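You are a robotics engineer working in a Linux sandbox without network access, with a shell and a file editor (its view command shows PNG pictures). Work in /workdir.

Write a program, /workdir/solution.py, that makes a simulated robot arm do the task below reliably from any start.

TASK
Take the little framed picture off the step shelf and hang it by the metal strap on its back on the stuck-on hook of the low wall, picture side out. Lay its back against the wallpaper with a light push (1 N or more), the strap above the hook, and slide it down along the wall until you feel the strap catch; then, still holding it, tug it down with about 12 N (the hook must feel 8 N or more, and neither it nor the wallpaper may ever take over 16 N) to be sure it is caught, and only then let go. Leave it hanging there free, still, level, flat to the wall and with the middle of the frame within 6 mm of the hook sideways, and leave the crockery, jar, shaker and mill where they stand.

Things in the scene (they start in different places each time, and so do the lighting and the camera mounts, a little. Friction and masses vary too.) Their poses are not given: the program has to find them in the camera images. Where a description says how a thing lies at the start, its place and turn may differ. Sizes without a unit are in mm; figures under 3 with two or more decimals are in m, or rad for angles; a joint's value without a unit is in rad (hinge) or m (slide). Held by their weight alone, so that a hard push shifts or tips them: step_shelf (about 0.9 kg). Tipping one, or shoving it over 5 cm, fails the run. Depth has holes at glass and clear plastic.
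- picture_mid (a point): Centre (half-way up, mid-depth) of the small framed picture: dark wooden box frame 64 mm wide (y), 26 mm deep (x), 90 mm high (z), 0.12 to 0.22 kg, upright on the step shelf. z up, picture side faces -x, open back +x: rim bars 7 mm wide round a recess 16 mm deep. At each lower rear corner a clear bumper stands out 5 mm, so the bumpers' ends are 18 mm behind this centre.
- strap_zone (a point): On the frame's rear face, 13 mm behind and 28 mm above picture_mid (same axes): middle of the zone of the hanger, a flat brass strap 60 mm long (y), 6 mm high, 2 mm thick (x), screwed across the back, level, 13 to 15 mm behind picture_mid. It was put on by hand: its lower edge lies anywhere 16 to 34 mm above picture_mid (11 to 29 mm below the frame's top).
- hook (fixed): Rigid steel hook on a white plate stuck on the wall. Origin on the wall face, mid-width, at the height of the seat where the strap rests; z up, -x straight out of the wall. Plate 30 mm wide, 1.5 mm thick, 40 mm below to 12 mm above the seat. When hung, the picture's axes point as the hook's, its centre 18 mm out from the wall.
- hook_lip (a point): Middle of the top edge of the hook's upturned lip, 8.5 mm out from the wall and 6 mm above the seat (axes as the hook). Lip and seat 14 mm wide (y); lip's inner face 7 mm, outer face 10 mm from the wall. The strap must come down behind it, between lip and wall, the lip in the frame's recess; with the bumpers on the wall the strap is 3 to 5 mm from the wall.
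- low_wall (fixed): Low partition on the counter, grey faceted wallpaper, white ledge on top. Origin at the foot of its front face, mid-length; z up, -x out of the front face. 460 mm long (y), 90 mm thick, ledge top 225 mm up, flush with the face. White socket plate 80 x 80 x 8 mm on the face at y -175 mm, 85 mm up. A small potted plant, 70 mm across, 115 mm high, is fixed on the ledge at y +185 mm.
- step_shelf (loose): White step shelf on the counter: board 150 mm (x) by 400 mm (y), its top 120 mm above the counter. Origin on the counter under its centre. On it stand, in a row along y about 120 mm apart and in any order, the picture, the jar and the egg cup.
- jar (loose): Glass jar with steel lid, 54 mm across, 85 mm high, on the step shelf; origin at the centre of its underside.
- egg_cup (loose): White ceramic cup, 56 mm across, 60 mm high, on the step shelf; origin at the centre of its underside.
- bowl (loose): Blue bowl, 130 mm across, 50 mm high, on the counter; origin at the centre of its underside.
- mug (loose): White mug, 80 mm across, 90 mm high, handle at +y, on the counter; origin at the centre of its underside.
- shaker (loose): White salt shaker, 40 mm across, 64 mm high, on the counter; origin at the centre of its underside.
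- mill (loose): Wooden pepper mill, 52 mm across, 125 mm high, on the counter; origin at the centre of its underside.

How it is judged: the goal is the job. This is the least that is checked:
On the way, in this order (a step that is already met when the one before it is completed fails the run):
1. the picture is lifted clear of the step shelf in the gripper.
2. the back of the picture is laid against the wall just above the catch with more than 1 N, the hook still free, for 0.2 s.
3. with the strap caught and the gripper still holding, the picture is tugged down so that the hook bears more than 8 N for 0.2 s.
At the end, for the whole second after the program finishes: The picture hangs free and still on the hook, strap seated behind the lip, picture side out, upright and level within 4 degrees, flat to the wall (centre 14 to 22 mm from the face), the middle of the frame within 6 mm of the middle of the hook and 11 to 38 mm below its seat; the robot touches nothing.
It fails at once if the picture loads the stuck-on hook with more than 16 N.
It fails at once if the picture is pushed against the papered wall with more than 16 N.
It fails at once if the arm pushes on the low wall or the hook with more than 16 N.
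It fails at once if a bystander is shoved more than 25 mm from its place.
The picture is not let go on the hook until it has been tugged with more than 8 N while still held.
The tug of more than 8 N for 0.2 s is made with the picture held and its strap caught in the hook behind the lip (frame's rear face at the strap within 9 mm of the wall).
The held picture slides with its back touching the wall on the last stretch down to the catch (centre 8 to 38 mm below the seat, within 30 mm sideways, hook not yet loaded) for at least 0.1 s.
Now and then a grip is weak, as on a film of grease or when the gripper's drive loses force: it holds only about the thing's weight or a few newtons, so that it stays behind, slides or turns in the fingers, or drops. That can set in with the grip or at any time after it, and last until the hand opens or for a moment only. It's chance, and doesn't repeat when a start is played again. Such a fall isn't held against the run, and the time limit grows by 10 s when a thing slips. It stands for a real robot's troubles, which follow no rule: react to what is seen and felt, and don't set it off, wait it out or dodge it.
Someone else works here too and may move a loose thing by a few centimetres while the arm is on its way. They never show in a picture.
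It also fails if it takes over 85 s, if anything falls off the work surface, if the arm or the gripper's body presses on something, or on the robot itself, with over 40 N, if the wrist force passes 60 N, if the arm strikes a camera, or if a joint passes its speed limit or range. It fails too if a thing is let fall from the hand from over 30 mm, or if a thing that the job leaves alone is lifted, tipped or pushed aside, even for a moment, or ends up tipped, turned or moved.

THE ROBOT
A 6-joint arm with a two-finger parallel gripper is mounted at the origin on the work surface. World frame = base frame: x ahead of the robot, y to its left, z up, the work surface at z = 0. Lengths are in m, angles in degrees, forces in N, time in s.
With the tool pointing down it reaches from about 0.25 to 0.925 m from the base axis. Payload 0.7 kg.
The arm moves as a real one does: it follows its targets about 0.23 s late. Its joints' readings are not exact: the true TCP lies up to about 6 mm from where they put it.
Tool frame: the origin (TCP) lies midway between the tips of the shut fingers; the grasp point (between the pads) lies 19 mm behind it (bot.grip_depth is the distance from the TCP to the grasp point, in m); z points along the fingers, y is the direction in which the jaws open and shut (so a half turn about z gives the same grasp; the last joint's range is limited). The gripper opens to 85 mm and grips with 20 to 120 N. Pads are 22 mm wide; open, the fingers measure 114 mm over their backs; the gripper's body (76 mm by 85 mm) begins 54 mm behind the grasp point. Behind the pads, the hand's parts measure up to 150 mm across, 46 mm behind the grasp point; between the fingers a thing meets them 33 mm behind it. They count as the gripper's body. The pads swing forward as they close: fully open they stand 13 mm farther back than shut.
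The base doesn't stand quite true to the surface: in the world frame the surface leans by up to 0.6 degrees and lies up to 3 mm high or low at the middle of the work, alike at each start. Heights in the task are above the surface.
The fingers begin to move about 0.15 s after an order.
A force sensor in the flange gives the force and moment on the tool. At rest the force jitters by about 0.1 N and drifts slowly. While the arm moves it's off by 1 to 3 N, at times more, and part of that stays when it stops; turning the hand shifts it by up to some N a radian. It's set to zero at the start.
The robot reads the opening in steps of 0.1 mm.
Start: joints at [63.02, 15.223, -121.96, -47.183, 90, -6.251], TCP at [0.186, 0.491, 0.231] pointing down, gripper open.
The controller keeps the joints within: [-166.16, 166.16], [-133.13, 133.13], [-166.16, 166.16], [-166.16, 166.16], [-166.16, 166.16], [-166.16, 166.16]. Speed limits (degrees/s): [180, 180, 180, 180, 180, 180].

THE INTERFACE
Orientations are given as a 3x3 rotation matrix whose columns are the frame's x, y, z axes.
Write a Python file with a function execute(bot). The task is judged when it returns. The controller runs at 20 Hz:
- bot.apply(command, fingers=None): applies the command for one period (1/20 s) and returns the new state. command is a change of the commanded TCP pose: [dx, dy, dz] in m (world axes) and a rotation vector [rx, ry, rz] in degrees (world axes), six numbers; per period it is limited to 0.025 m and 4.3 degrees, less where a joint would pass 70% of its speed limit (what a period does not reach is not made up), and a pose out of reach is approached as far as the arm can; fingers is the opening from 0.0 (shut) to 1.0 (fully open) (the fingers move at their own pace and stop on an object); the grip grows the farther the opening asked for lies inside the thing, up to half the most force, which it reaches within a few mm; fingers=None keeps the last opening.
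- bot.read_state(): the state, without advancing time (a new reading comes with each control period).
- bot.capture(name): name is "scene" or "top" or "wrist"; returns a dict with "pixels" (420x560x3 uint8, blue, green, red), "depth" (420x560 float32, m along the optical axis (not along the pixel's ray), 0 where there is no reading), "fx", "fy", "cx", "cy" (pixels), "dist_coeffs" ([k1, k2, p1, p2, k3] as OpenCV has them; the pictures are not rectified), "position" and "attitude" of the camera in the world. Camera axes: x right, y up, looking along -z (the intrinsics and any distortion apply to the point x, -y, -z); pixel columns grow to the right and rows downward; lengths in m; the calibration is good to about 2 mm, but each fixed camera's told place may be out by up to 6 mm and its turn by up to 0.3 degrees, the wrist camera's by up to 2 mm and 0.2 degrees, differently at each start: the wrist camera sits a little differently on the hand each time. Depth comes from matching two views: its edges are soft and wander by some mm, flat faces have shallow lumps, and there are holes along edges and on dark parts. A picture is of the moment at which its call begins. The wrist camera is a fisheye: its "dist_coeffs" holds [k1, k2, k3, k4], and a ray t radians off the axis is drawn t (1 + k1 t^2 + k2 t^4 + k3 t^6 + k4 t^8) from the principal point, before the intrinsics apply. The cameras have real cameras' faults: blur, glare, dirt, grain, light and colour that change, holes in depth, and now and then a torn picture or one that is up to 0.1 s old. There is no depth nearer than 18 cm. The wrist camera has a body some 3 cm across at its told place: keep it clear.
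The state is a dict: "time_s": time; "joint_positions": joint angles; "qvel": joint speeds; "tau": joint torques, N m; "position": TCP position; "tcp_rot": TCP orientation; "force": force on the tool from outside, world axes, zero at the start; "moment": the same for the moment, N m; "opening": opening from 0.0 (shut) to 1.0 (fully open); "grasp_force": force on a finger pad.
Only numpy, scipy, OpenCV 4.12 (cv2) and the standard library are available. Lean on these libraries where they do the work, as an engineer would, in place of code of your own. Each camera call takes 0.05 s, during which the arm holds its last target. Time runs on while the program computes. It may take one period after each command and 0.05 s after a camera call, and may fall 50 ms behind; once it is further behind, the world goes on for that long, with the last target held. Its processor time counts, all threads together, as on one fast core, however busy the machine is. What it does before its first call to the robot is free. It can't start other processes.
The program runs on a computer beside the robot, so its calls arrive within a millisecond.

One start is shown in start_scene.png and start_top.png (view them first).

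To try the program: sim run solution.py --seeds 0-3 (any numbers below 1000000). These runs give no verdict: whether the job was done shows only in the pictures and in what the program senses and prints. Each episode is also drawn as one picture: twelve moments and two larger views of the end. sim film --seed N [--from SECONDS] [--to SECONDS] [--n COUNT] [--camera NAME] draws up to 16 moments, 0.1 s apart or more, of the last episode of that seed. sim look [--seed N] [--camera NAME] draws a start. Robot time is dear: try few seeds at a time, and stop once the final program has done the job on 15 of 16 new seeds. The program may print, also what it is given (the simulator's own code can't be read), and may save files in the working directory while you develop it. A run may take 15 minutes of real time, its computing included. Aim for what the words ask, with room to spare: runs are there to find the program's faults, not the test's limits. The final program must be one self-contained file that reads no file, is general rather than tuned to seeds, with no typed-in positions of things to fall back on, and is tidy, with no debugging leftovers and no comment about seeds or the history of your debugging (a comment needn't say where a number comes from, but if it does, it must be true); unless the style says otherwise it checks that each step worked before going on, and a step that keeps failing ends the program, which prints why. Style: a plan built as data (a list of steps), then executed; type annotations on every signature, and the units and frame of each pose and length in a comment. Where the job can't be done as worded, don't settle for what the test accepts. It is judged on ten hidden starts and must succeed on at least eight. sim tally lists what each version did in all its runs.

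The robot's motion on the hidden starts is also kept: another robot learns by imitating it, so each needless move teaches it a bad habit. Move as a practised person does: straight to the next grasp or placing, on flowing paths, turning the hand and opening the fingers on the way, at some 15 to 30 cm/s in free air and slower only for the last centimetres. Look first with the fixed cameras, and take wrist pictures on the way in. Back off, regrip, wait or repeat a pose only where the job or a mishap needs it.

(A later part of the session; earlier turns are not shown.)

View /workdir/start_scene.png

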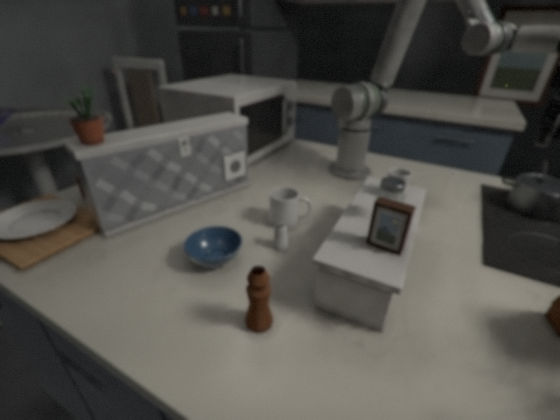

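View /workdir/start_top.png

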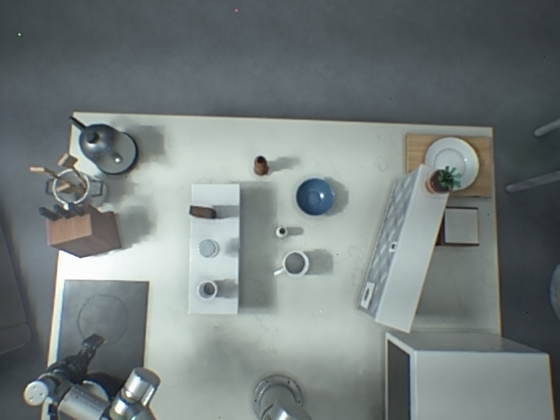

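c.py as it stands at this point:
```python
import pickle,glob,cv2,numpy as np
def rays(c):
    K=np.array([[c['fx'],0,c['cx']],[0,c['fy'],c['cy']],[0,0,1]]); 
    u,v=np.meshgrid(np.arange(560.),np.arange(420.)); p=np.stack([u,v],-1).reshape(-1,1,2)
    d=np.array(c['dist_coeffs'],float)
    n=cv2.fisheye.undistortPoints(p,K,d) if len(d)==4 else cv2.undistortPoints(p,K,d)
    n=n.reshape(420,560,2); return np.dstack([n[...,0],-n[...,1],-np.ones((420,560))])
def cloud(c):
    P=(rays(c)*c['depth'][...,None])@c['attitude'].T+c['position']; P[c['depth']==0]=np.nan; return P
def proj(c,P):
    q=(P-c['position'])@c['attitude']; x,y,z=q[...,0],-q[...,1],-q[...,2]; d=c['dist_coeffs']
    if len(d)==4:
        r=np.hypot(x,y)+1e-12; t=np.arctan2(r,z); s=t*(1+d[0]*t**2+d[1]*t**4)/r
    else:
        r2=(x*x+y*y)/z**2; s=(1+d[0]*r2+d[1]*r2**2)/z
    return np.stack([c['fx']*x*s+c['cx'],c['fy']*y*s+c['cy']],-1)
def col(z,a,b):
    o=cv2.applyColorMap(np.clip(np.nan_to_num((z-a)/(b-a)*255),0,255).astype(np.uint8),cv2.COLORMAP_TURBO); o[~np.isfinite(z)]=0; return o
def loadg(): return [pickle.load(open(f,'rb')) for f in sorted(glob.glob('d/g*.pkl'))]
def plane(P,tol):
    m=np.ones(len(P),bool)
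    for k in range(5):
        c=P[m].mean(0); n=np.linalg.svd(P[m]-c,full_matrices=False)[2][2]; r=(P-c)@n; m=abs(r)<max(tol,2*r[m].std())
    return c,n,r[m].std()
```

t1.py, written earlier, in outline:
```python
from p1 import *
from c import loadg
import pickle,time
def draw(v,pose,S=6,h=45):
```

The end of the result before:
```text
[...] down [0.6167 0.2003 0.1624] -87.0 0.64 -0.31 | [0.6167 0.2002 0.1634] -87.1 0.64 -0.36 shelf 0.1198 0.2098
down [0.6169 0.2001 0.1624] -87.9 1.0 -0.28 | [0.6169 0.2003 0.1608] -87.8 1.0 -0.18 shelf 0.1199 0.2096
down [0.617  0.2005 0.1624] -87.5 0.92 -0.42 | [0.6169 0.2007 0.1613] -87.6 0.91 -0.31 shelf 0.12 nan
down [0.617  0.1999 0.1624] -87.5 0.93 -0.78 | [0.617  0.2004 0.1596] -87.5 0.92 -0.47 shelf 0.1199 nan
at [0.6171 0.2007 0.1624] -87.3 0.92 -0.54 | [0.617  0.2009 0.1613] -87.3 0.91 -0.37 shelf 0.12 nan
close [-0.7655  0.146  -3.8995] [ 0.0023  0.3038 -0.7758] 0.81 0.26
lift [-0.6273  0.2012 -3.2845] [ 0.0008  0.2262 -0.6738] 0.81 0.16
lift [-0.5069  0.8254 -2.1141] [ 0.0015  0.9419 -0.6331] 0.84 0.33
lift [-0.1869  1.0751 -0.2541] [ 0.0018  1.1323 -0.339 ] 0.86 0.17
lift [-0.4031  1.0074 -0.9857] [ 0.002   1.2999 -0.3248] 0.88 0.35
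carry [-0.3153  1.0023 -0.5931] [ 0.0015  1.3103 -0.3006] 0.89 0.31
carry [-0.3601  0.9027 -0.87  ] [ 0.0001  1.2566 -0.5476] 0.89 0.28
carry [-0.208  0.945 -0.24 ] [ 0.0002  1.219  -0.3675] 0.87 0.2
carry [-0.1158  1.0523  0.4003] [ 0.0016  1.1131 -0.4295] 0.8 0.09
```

```bash
cd /workdir; cat > p2.py <<'E'


# --------------------------------------------------------------------------- seeing the wall

CELL = 0.002   # m, one pixel of the square-on picture of the wall
FACE_Y, FACE_Z = np.arange(-0.22, 0.221, CELL), np.arange(0.02, 0.211, CELL)   # m, wall frame


def fit_wall(view: View, counter: Plane, guess: Array) -> Optional[Array]:
    """The wall's pose (world) from this view's depth; its place along the wall stays as guessed."""
    points = view.points()
    local = transform(np.linalg.inv(guess), points)
    inside = ((np.abs(local[:, 0]) < 0.025) & (local[:, 1] > -0.125) & (local[:, 1] < 0.21)
              & (local[:, 2] > 0.03) & (local[:, 2] < 0.20))    # clear of socket, foot and ledge
    face = fit_plane(points[inside], guess[:3, 0])
    if face is None or face.normal @ guess[:3, 0] < np.cos(0.1):
        return None
    wall = upright_pose(guess[:3, 3], face.normal, counter.normal)
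    wall[:3, 3] += wall[:3, 0] * (wall[:3, 0] @ (face.point - wall[:3, 3]))
    wall[:3, 3] -= counter.normal * counter.height(wall[:3, 3])
    return wall


def face_image(views: list[View], wall: Array) -> tuple[Array, Array]:
    """Square-on log brightness of the wall's face, and where it is in plain sight.

    Rows follow FACE_Z and columns FACE_Y; the views are all from one place and are averaged."""
    pixels = views[0].project(transform(wall, grid([0.0], FACE_Y, FACE_Z)[:, :, 0]))
    image = np.mean([np.log(sample(view.colour, pixels).mean(axis=2) + 5) for view in views], axis=0)
    off_face = np.abs((sample(views[0].cloud, pixels) - wall[:3, 3]) @ wall[:3, 0])
    clear = cv2.morphologyEx((off_face < 0.005).astype(np.uint8), cv2.MORPH_CLOSE, np.ones((5, 5)))
    return image, cv2.erode(clear, np.ones((5, 5))) > 0


def wallpaper_pattern(image: Array, clear: Array) -> Array:
    """The facets of a face image without its shading; zero where the face is hidden."""
    weight = clear.astype(np.float32)
    fine, coarse = (cv2.GaussianBlur(image * weight, (0, 0), sigma)
                    / (cv2.GaussianBlur(weight, (0, 0), sigma) + 1e-6) for sigma in (1.2, 5))
    pattern = (fine - coarse) * weight
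    limit = 2 * np.sqrt(np.sum(pattern ** 2) / (weight.sum() + 1)) + 1e-6
    return np.clip(pattern / limit, -1, 1).astype(np.float32)


def find_peak(scores: Array) -> tuple[float, float, float]:
    """Row and column of the highest score, to a fraction of a pixel, and that score."""
    row, column = np.array(np.unravel_index(np.argmax(scores[1:-1, 1:-1]), scores[1:-1, 1:-1].shape)) + 1
    lines = scores[row - 1:row + 2, column], scores[row, column - 1:column + 2]
    down, across = (np.clip((a - c) / (2 * (a - 2 * b + c) - 1e-9), -1, 1) for a, b, c in lines)
    return row + down, column + across, float(scores[row, column])


def find_hook(image: Array) -> tuple[Array, float]:
    """The hook's origin (m, wall frame) from its white plate in a face image, and the contrast."""
    def strip(y: float, half_y: float, z_low: float, z_high: float) -> Array:
        """Mean brightness of a rectangle (m) about each possible place of the hook's origin."""
        ys, zs = np.arange(-14, 15) * CELL, np.arange(-26, 27) * CELL
        kernel = np.outer((zs >= z_low) & (zs <= z_high), np.abs(ys - y) <= half_y).astype(np.float32)
        return cv2.filter2D(image, -1, kernel / kernel.sum(), borderType=cv2.BORDER_REPLICATE)

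    edge, low = PLATE_HALF_WIDTH, -PLATE_BELOW
    sides = [strip(sign * (edge - 0.004), 0.0035, low + 0.003, -0.007)
             - strip(sign * (edge + 0.004), 0.0035, low + 0.003, -0.007) for sign in (-1, 1)]
    bottom = strip(0, edge - 0.002, low + 0.001, low + 0.007) - strip(0, edge - 0.002, low - 0.007, low - 0.001)
    scores = np.cbrt(np.prod(np.clip([*sides, bottom], 0, None), axis=0))
    scores[FACE_Z < 0.1] = 0
    row, column, contrast = find_peak(scores)
    return np.array([0, FACE_Y[0] + column * CELL, FACE_Z[0] + row * CELL]), contrast


def match_wallpaper(pattern: Array, reference: Array) -> tuple[float, float]:
    """How far (m, along the wall's y) the pattern lies from the reference, and how well it agrees."""
    rows, columns = 5, 12
    padded = np.pad(reference, ((rows, rows), (columns, columns)))
    overlap = cv2.matchTemplate(padded ** 2, (pattern != 0).astype(np.float32), cv2.TM_CCORR)
    scores = cv2.matchTemplate(padded, pattern, cv2.TM_CCORR)
    _, column, agreement = find_peak(scores / np.sqrt(np.abs(overlap) * np.sum(pattern ** 2) + 1.0))
    return (columns - column) * CELL, agreement
E
cat p1.py p2.py > pp.py; cat > t3.py <<'E'
from pp import *
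from c import loadg
from t1 import tile,yaw
import pickle,time
def wall0(top,scenes):
    C=find_counter(top); p=find_patches(top,C,LEDGE_TOP,LEDGE_SIZE,.012)[0].pose
    W=p@make_pose(rotvec=Z*np.pi*(p[:3,0]@p[:3,3]<0))@make_pose(np.array([-.045,0,-LEDGE_TOP]))
    W2=fit_wall(scenes[0],find_counter(scenes[0]),W); im,cl=face_image(scenes,W2); return W,W2,im,cl
def show(im,h=None):
    o=cv2.cvtColor(cv2.resize(cv2.normalize(im,None,0,255,cv2.NORM_MINMAX).astype(np.uint8),None,fx=2.5,fy=2.5,interpolation=cv2.INTER_CUBIC),cv2.COLOR_GRAY2BGR)
    if h is not None:
        f=lambda y,z:(int(((y-FACE_Y[0])/CELL+.5)*2.5),int(((z-FACE_Z[0])/CELL+.5)*2.5)); cv2.rectangle(o,f(h[1]-.015,h[2]-.04),f(h[1]+.015,h[2]+.012),(0,0,255))
    return o[::-1].copy()
if __name__=='__main__':
  ims=[]
  for d in loadg():
    sc=[View(c) for c in d['scene']]; W,W2,im,cl=wall0(View(d['top'][0]),sc); h,c=find_hook(im); print(W[:3,3],W2[:3,3],round(yaw(W),2),round(yaw(W2),2),h,round(c,2),[find_hook(face_image([v],W2)[0])[0][1].round(4) for v in sc])
    ims+=[show(im,h),show(wallpaper_pattern(im,cl))]
  for f in (1,-1):
    D=pickle.load(open(f'd/e{f}.pkl','rb'))['caps']; W,W2,im,cl=wall0(View(D[0]),[View(D[1])]); h,c=find_hook(im); ref=wallpaper_pattern(im,cl); print(h)
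    for c in D[-14:]:
        t=time.process_time(); v=View(c); W3=fit_wall(v,find_counter(v),W2)
        if W3 is None: print('none'); continue
        i2,c2=face_image([v],W3); p=wallpaper_pattern(i2,c2); m=match_wallpaper(p,ref); print(W3[:3,3],round(yaw(W3),2),c2.mean().round(2),np.round(m,4),find_hook(i2)[0]-h,round(time.process_time()-t,3))
    ims+=[show(i2),show(p)]
  cv2.imwrite('pics/a.png',tile(ims,4)[:,:])
E
OMP_NUM_THREADS=1 python3 t3.py
```

View /workdir/pics/a.png

```text
[ 0.476  -0.2359  0.0014] [ 0.4742 -0.2404  0.0033] -112.36 -112.74 [0.     0.0301 0.1939] 0.13 [np.float64(0.0302), np.float64(0.0302), np.float64(0.0301)]
[ 0.4265 -0.2406  0.007 ] [ 0.4281 -0.2333  0.0006] -103.43 -103.43 [ 0.     -0.0056  0.1902] 0.12 [np.float64(-0.0058), np.float64(-0.0054), np.float64(-0.0056)]
[ 0.4221 -0.2396  0.0027] [ 0.4236 -0.2354 -0.0048] -111.58 -111.55 [0.     0.0123 0.1887] 0.14 [np.float64(0.0122), np.float64(0.0124), np.float64(0.0122)]
[ 0.5328 -0.3171 -0.0085] [ 0.533  -0.3173  0.0055] -111.73 -111.51 [ 0.     -0.0089  0.1953] 0.17 [np.float64(-0.009), np.float64(-0.0089), np.float64(-0.0088)]
[ 0.5565 -0.2458 -0.0039] [ 0.5559 -0.2509 -0.0026] -97.13 -97.52 [0.     0.0054 0.1951] 0.14 [np.float64(0.0054), np.float64(0.0054), np.float64(0.0053)]
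[ 0.5362 -0.2388 -0.0005] [ 0.5383 -0.2318  0.0015] -106.62 -106.77 [0.     0.0174 0.1933] 0.15 [np.float64(0.0174), np.float64(0.0174), np.float64(0.0174)]
[ 0.5509 -0.244   0.0037] [ 0.5513 -0.2428  0.0048] -108.46 -108.07 [ 0.     -0.0009  0.1894] 0.17 [np.float64(-0.0008), np.float64(-0.0008), np.float64(-0.001)]
[ 0.487  -0.2178  0.001 ] [ 0.4893 -0.2112  0.0031] -108.9 -109.43 [0.     0.0272 0.1859] 0.13 [np.float64(0.0274), np.float64(0.0273), np.float64(0.0269)]
[0.     0.0117 0.1889]
[ 0.424  -0.2374  0.0028] -110.56 0.26 [0.0081 0.6943] [ 0.      0.1684 -0.0858] 0.07
[ 0.4238 -0.2377  0.0032] -111.1 0.29 [0.0085 0.8016] [ 0.      0.1713 -0.0528] 0.035
[ 0.4236 -0.2382  0.0032] -111.45 0.32 [0.0084 0.6651] [ 0.      0.1768 -0.0523] 0.029
[ 0.424  -0.2375  0.0031] -110.68 0.28 [0.0052 0.7733] [ 0.      0.1647 -0.0525] 0.031
none
none
none
none
none
none
none
none
[ 0.4238 -0.2378 -0.0014] -110.76 0.2 [0.0017 0.6971] [ 0.     -0.1296 -0.086 ] 0.032
[ 0.4239 -0.2374 -0.0016] -110.82 0.36 [0.0009 0.788 ] [0.     0.1318 0.0152] 0.036
[ 0.     -0.0045  0.1906]
[ 0.4266 -0.2361  0.0015] -102.88 0.91 [0.0012 0.9032] [ 0.      0.0018 -0.0003] 0.024
[ 0.4267 -0.2358  0.0014] -102.74 0.87 [0.0013 0.8862] [ 0.      0.0022 -0.0002] 0.023
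[ 0.4266 -0.236   0.0013] -102.85 0.69 [0.0011 0.9062] [ 0.      0.0021 -0.0011] 0.023
[ 0.4266 -0.2358  0.0013] -102.94 0.6 [0.0011 0.8724] [ 0.      0.0023 -0.0008] 0.024
[ 0.4266 -0.2359  0.0013] -102.83 0.52 [0.0009 0.886 ] [0.     0.0021 0.0006] 0.026
[ 0.4266 -0.2358  0.0012] -102.79 0.52 [0.0007 0.8714] [0.     0.0023 0.0006] 0.026
[ 0.4266 -0.2359  0.0013] -102.89 0.52 [0.0008 0.8773] [0.     0.0023 0.0005] 0.029
[ 0.4266 -0.2361  0.0012] -102.78 0.62 [0.0009 0.8872] [0.     0.0024 0.0019] 0.032
[ 0.4267 -0.2357  0.0013] -102.84 0.81 [0.0007 0.895 ] [0.     0.0022 0.0023] 0.023
[ 0.4265 -0.2363  0.0014] -102.83 0.91 [0.0007 0.911 ] [0.     0.0017 0.0011] 0.025
[ 0.4265 -0.2362  0.0014] -102.92 0.91 [0.0008 0.9063] [0.     0.0014 0.0003] 0.024
[ 0.4266 -0.2361  0.0013] -102.72 0.91 [0.0002 0.9149] [0.     0.001  0.0007] 0.025
[ 0.4266 -0.2361  0.0012] -102.68 0.9 [-0.0001  0.9144] [0.     0.0008 0.0005] 0.028
[ 0.4266 -0.2359  0.0009] -102.77 0.9 [-0.0005  0.9149] [0.     0.0005 0.0008] 0.025
```

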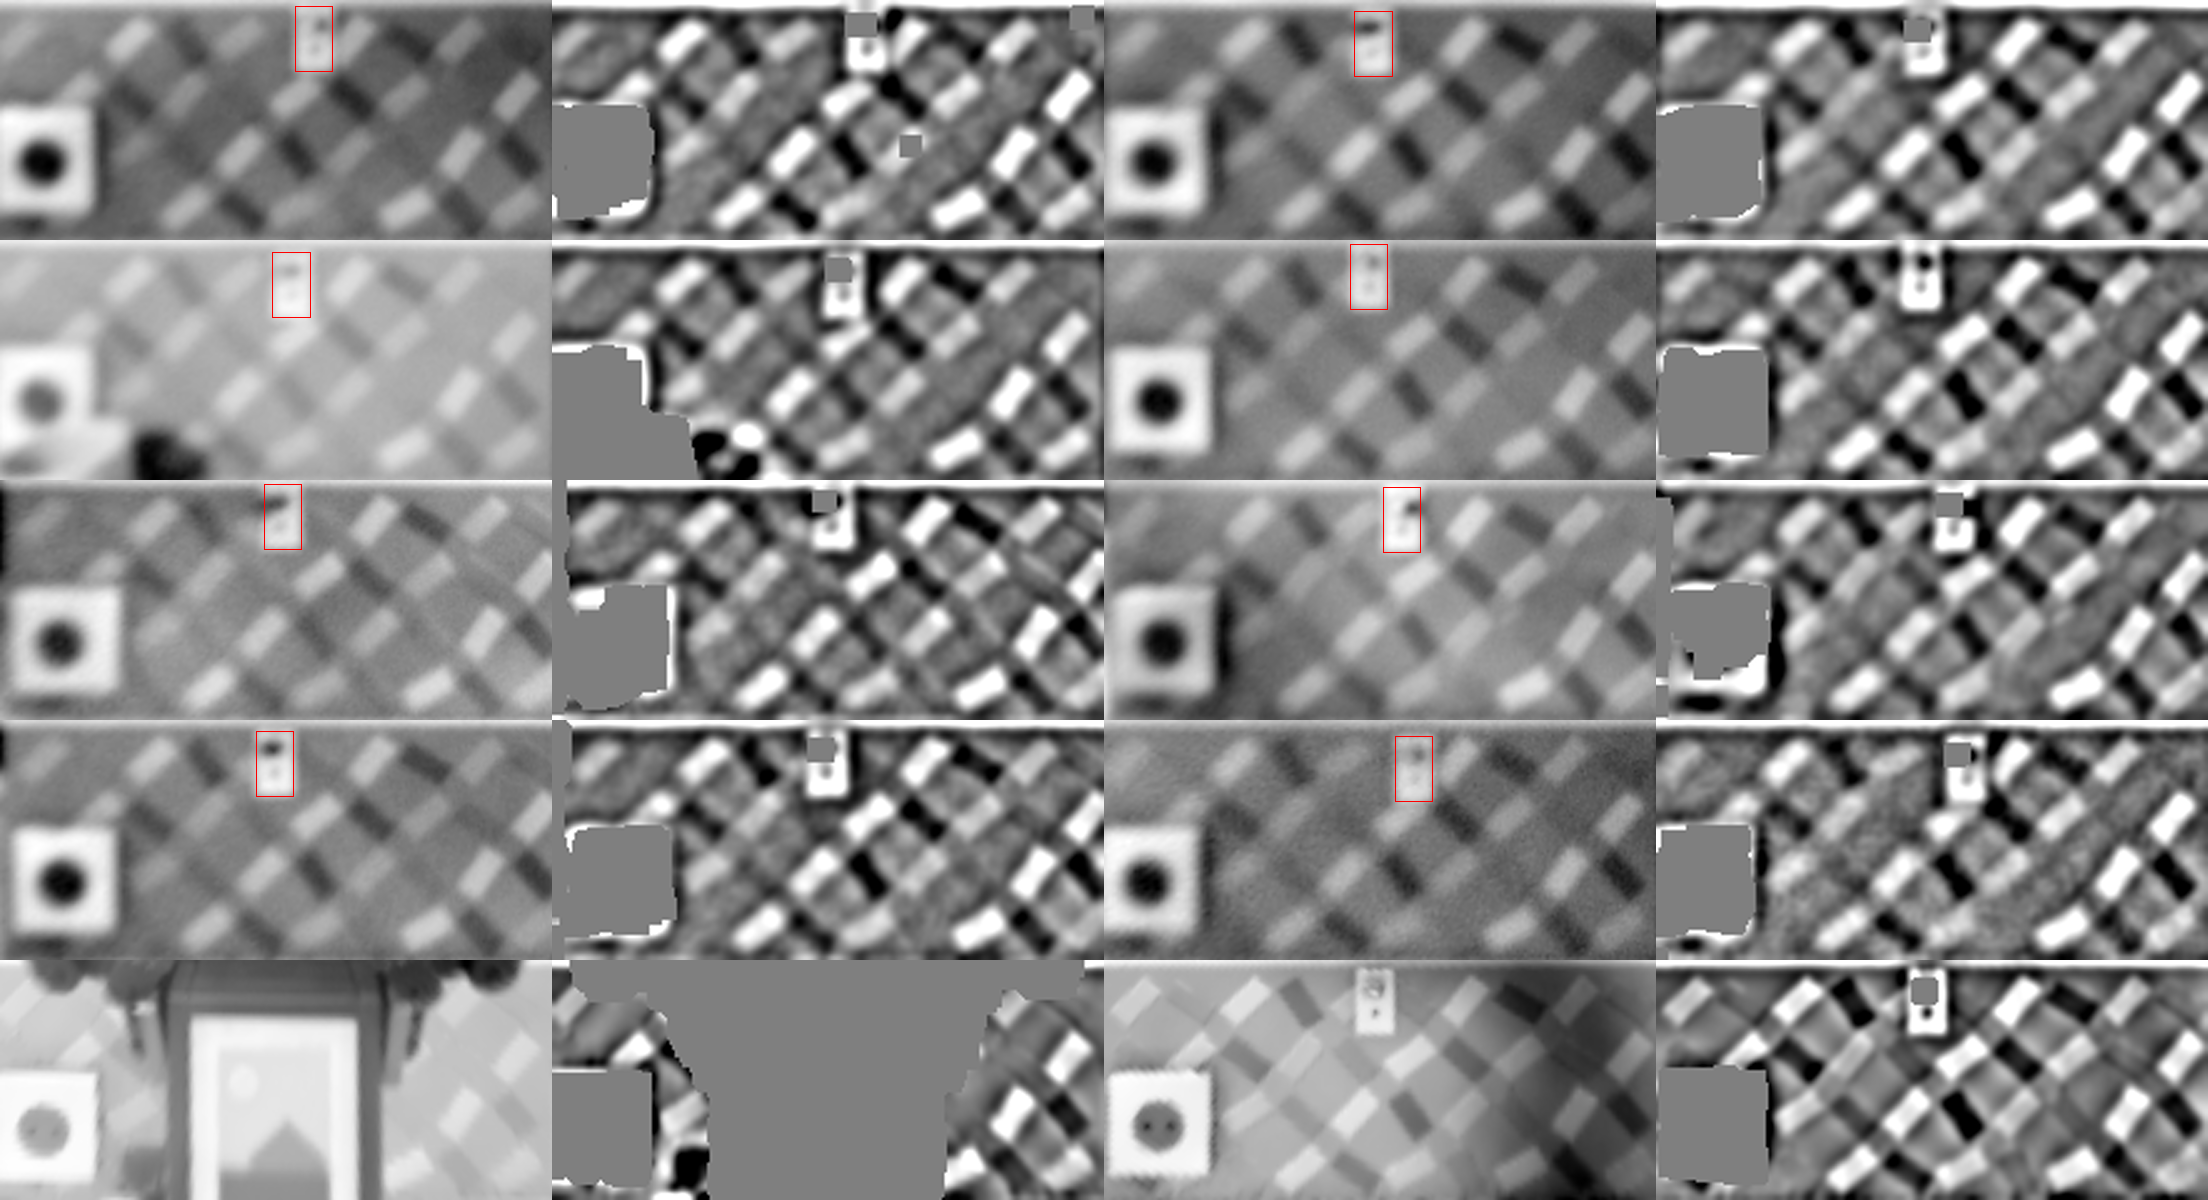

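```bash
cd /workdir; cat > t4.py <<'E'
from t1 import *
def feat(view,pose):
    eye = transform(np.linalg.inv(pose), view.pose[:3, 3]); side=np.sign(eye[0])
    facing = side * unit(eye - side * X * PICTURE_HALF)[0]
    face = grid([side * PICTURE_HALF[0]], np.linspace(-0.021, 0.021, 9), np.linspace(-0.034, 0.034, 13))[:,:,0]
    top = grid(np.linspace(-0.006, 0.006, 3), np.linspace(-0.024, 0.024, 7), [PICTURE_HALF[2]])[0]
    px=view.project(transform(pose,face)); a=np.log(sample(view.colour,px).reshape(-1,3)+5); w=np.log(sample(view.colour,view.project(transform(pose,top))).reshape(-1,3)+5)
    wid=min(cv2.minAreaRect(px.reshape(-1,2).astype(np.float32))[1])
    return ('FRONT' if side<0 else 'back '),np.round([facing,wid,np.percentile(a[:,0],60)-np.median(w[:,0]),np.median(w[:,2]-w[:,0])-np.median(a[:,2]-a[:,0])],2)
truth=[76,-90,-52,90,0,14,-146,-120]; rows=[]
for d,t in zip(loadg(),truth):
    ref=None
    for n in ['top','scene','wrist']:
        v=View(d[n][0]); C=find_counter(v); ps=find_patches(v,C,.21,(.064,.026),.01)
        if ref is not None: ps=[p for p in ps if pose_gap(p.pose,ref)[0]<.08]
        if not ps: continue
        T=ps[0].pose@make_pose(-Z*.045); ref=T if ref is None else ref
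        if np.cos(np.radians(yaw(T)-t))<0: T=T@make_pose(rotvec=Z*np.pi)
        T2,s=fit_edges(v,T,[SHIFT_X,SHIFT_Y,YAW],(3,2)); rows.append((*feat(v,T2),feat(v,T)[1],n,round(s,2)))
for f,T in((1,make_pose(np.array([.557,.356,.1626]),Z*np.radians(-53))),(-1,make_pose(np.array([.617,.2,.1626]),Z*np.radians(-88)))):
    for c in pickle.load(open(f'd/e{f}.pkl','rb'))['caps'][2::2]:
        if c['tag'] in('lift','carry'): break
        v=View(c); T2,s=fit_edges(v,T,[SHIFT_X,SHIFT_Y,SHIFT_Z,YAW],(3,2)); rows.append((*feat(v,T2),feat(v,T)[1],c['tag'],round(s,2)))
for r in sorted(rows,key=lambda r:(r[0],r[1][1])): print(*r)
E
python3 t4.py
```

```text
FRONT [-0.02  0.32  0.39  0.09] [0.13 2.11 0.61 0.1 ] wrist 0.66
FRONT [-0.04  1.24  0.23  0.13] [-0.04  1.31  0.28  0.14] go 1.0
FRONT [0.07 2.16 0.76 0.36] [0.09 2.54 0.78 0.37] scene 0.73
FRONT [0.08 2.49 0.88 0.32] [0.08 2.53 0.9  0.33] go 0.77
FRONT [0.16 3.56 0.28 0.19] [0.16 3.62 0.29 0.19] top 0.82
FRONT [0.16 3.61 0.39 0.33] [0.15 3.49 0.42 0.32] top 0.89
FRONT [0.16 3.94 0.39 0.26] [0.17 4.11 0.38 0.26] top 0.91
FRONT [0.19 4.31 0.99 0.34] [0.2  4.52 0.93 0.34] top 0.82
FRONT [ 0.46  5.93 -0.06 -0.01] [ 0.33  4.18 -0.02 -0.01] wrist 0.35
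FRONT [0.24 8.34 1.07 0.41] [0.25 8.9  1.12 0.41] go 0.97
FRONT [0.64 9.62 0.85 0.18] [0.62 9.37 0.84 0.15]  0.59
FRONT [0.64 9.65 0.87 0.17] [0.65 9.72 0.84 0.14] wrist 0.6
FRONT [0.64 9.76 0.86 0.18] [0.62 9.49 0.86 0.16] go 0.63
FRONT [ 0.64 10.6   0.91  0.22] [ 0.62 10.24  0.92  0.18] go 0.64
FRONT [ 0.36 11.71  0.95  0.37] [ 0.36 11.93  0.96  0.36] above 0.96
FRONT [ 0.36 11.96  0.95  0.36] [ 0.36 12.19  0.95  0.36] down 0.98
FRONT [ 0.38 12.09  0.95  0.37] [ 0.38 12.32  0.95  0.37] go 0.96
FRONT [ 0.63 12.12  1.06  0.31] [ 0.6  11.7   1.04  0.26] go 0.69
FRONT [ 0.57 13.38  1.19  0.43] [ 0.55 13.25  1.19  0.41] go 0.79
FRONT [ 0.44 13.97  1.14  0.43] [ 0.43 13.98  1.15  0.43] go 0.86
FRONT [ 0.49 14.87  0.98  0.39] [ 0.45 13.54  0.99  0.39] scene 0.64
FRONT [ 0.52 15.75  0.92  0.35] [ 0.52 16.01  0.93  0.35] go 1.0
FRONT [ 0.41 15.76  0.57  0.12] [ 0.4  16.05  0.57  0.12] down 0.91
FRONT [ 0.81 16.39  0.75  0.19] [ 0.8  16.37  0.72  0.18]  0.81
FRONT [ 0.81 16.58  0.75  0.2 ] [ 0.8  16.52  0.73  0.18] go 0.83
FRONT [ 0.78 17.23  0.83  0.26] [ 0.77 17.24  0.79  0.24] go 0.92
FRONT [ 0.68 18.71  0.87  0.  ] [ 0.68 18.64  0.92 -0.  ] go 0.52
FRONT [ 0.74 18.86  0.94  0.23] [ 0.72 18.47  0.95  0.29] scene 0.64
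FRONT [ 0.48 23.39  1.01  0.36] [ 0.48 24.52  1.    0.34] down 0.94
FRONT [ 0.55 33.23  1.29  0.26] [ 0.56 34.05  1.3   0.24] at 0.93
back  [0.   0.04 0.17 0.13] [0.   0.1  0.15 0.12] go 0.8
back  [0.01 0.2  0.   0.2 ] [ 0.01  0.28 -0.13  0.15] above 0.84
back  [ 0.01  0.24 -0.05  0.17] [ 0.01  0.35 -0.21  0.1 ] down 0.86
back  [0.03 1.02 0.36 0.03] [0.03 0.98 0.36 0.04] down 0.62
back  [ 0.06  1.24 -0.07  0.18] [0.05 1.06 0.16 0.21] wrist 0.88
back  [ 0.1   2.37 -0.05  0.12] [0.1  2.35 0.02 0.16] top 0.96
back  [ 0.13  2.91 -0.35 -0.04] [ 0.14  3.27 -0.29 -0.01] top 0.98
back  [ 0.13  3.09 -0.74 -0.15] [ 0.14  3.39 -0.69 -0.13] top 0.95
back  [ 0.07  3.43 -0.36  0.14] [ 0.07  3.28 -0.34  0.19] down 0.88
back  [ 0.21  4.7  -1.07 -0.38] [ 0.2   4.65 -0.96 -0.37] top 0.97
back  [ 0.25  5.15 -0.12 -0.03] [ 0.34  7.07 -0.11 -0.02] scene 0.83
back  [ 0.16  5.17 -0.07  0.02] [0.17 5.67 0.04 0.06] scene 0.9
back  [ 0.37  5.22 -0.38 -0.35] [ 0.42  5.81 -0.41 -0.38] wrist 0.64
back  [ 0.11  6.36 -0.58  0.06] [ 0.1   6.16 -0.51  0.08] at 0.88
back  [ 0.57 18.71 -0.94 -0.65] [ 0.63 20.72 -0.83 -0.54] scene 0.78
back  [ 0.8  22.98  0.28 -0.24] [ 0.8  23.21  0.29 -0.23] scene 0.88
back  [ 0.78 29.14 -0.4   0.1 ] [ 0.77 28.99 -0.39  0.11] scene 0.65
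```

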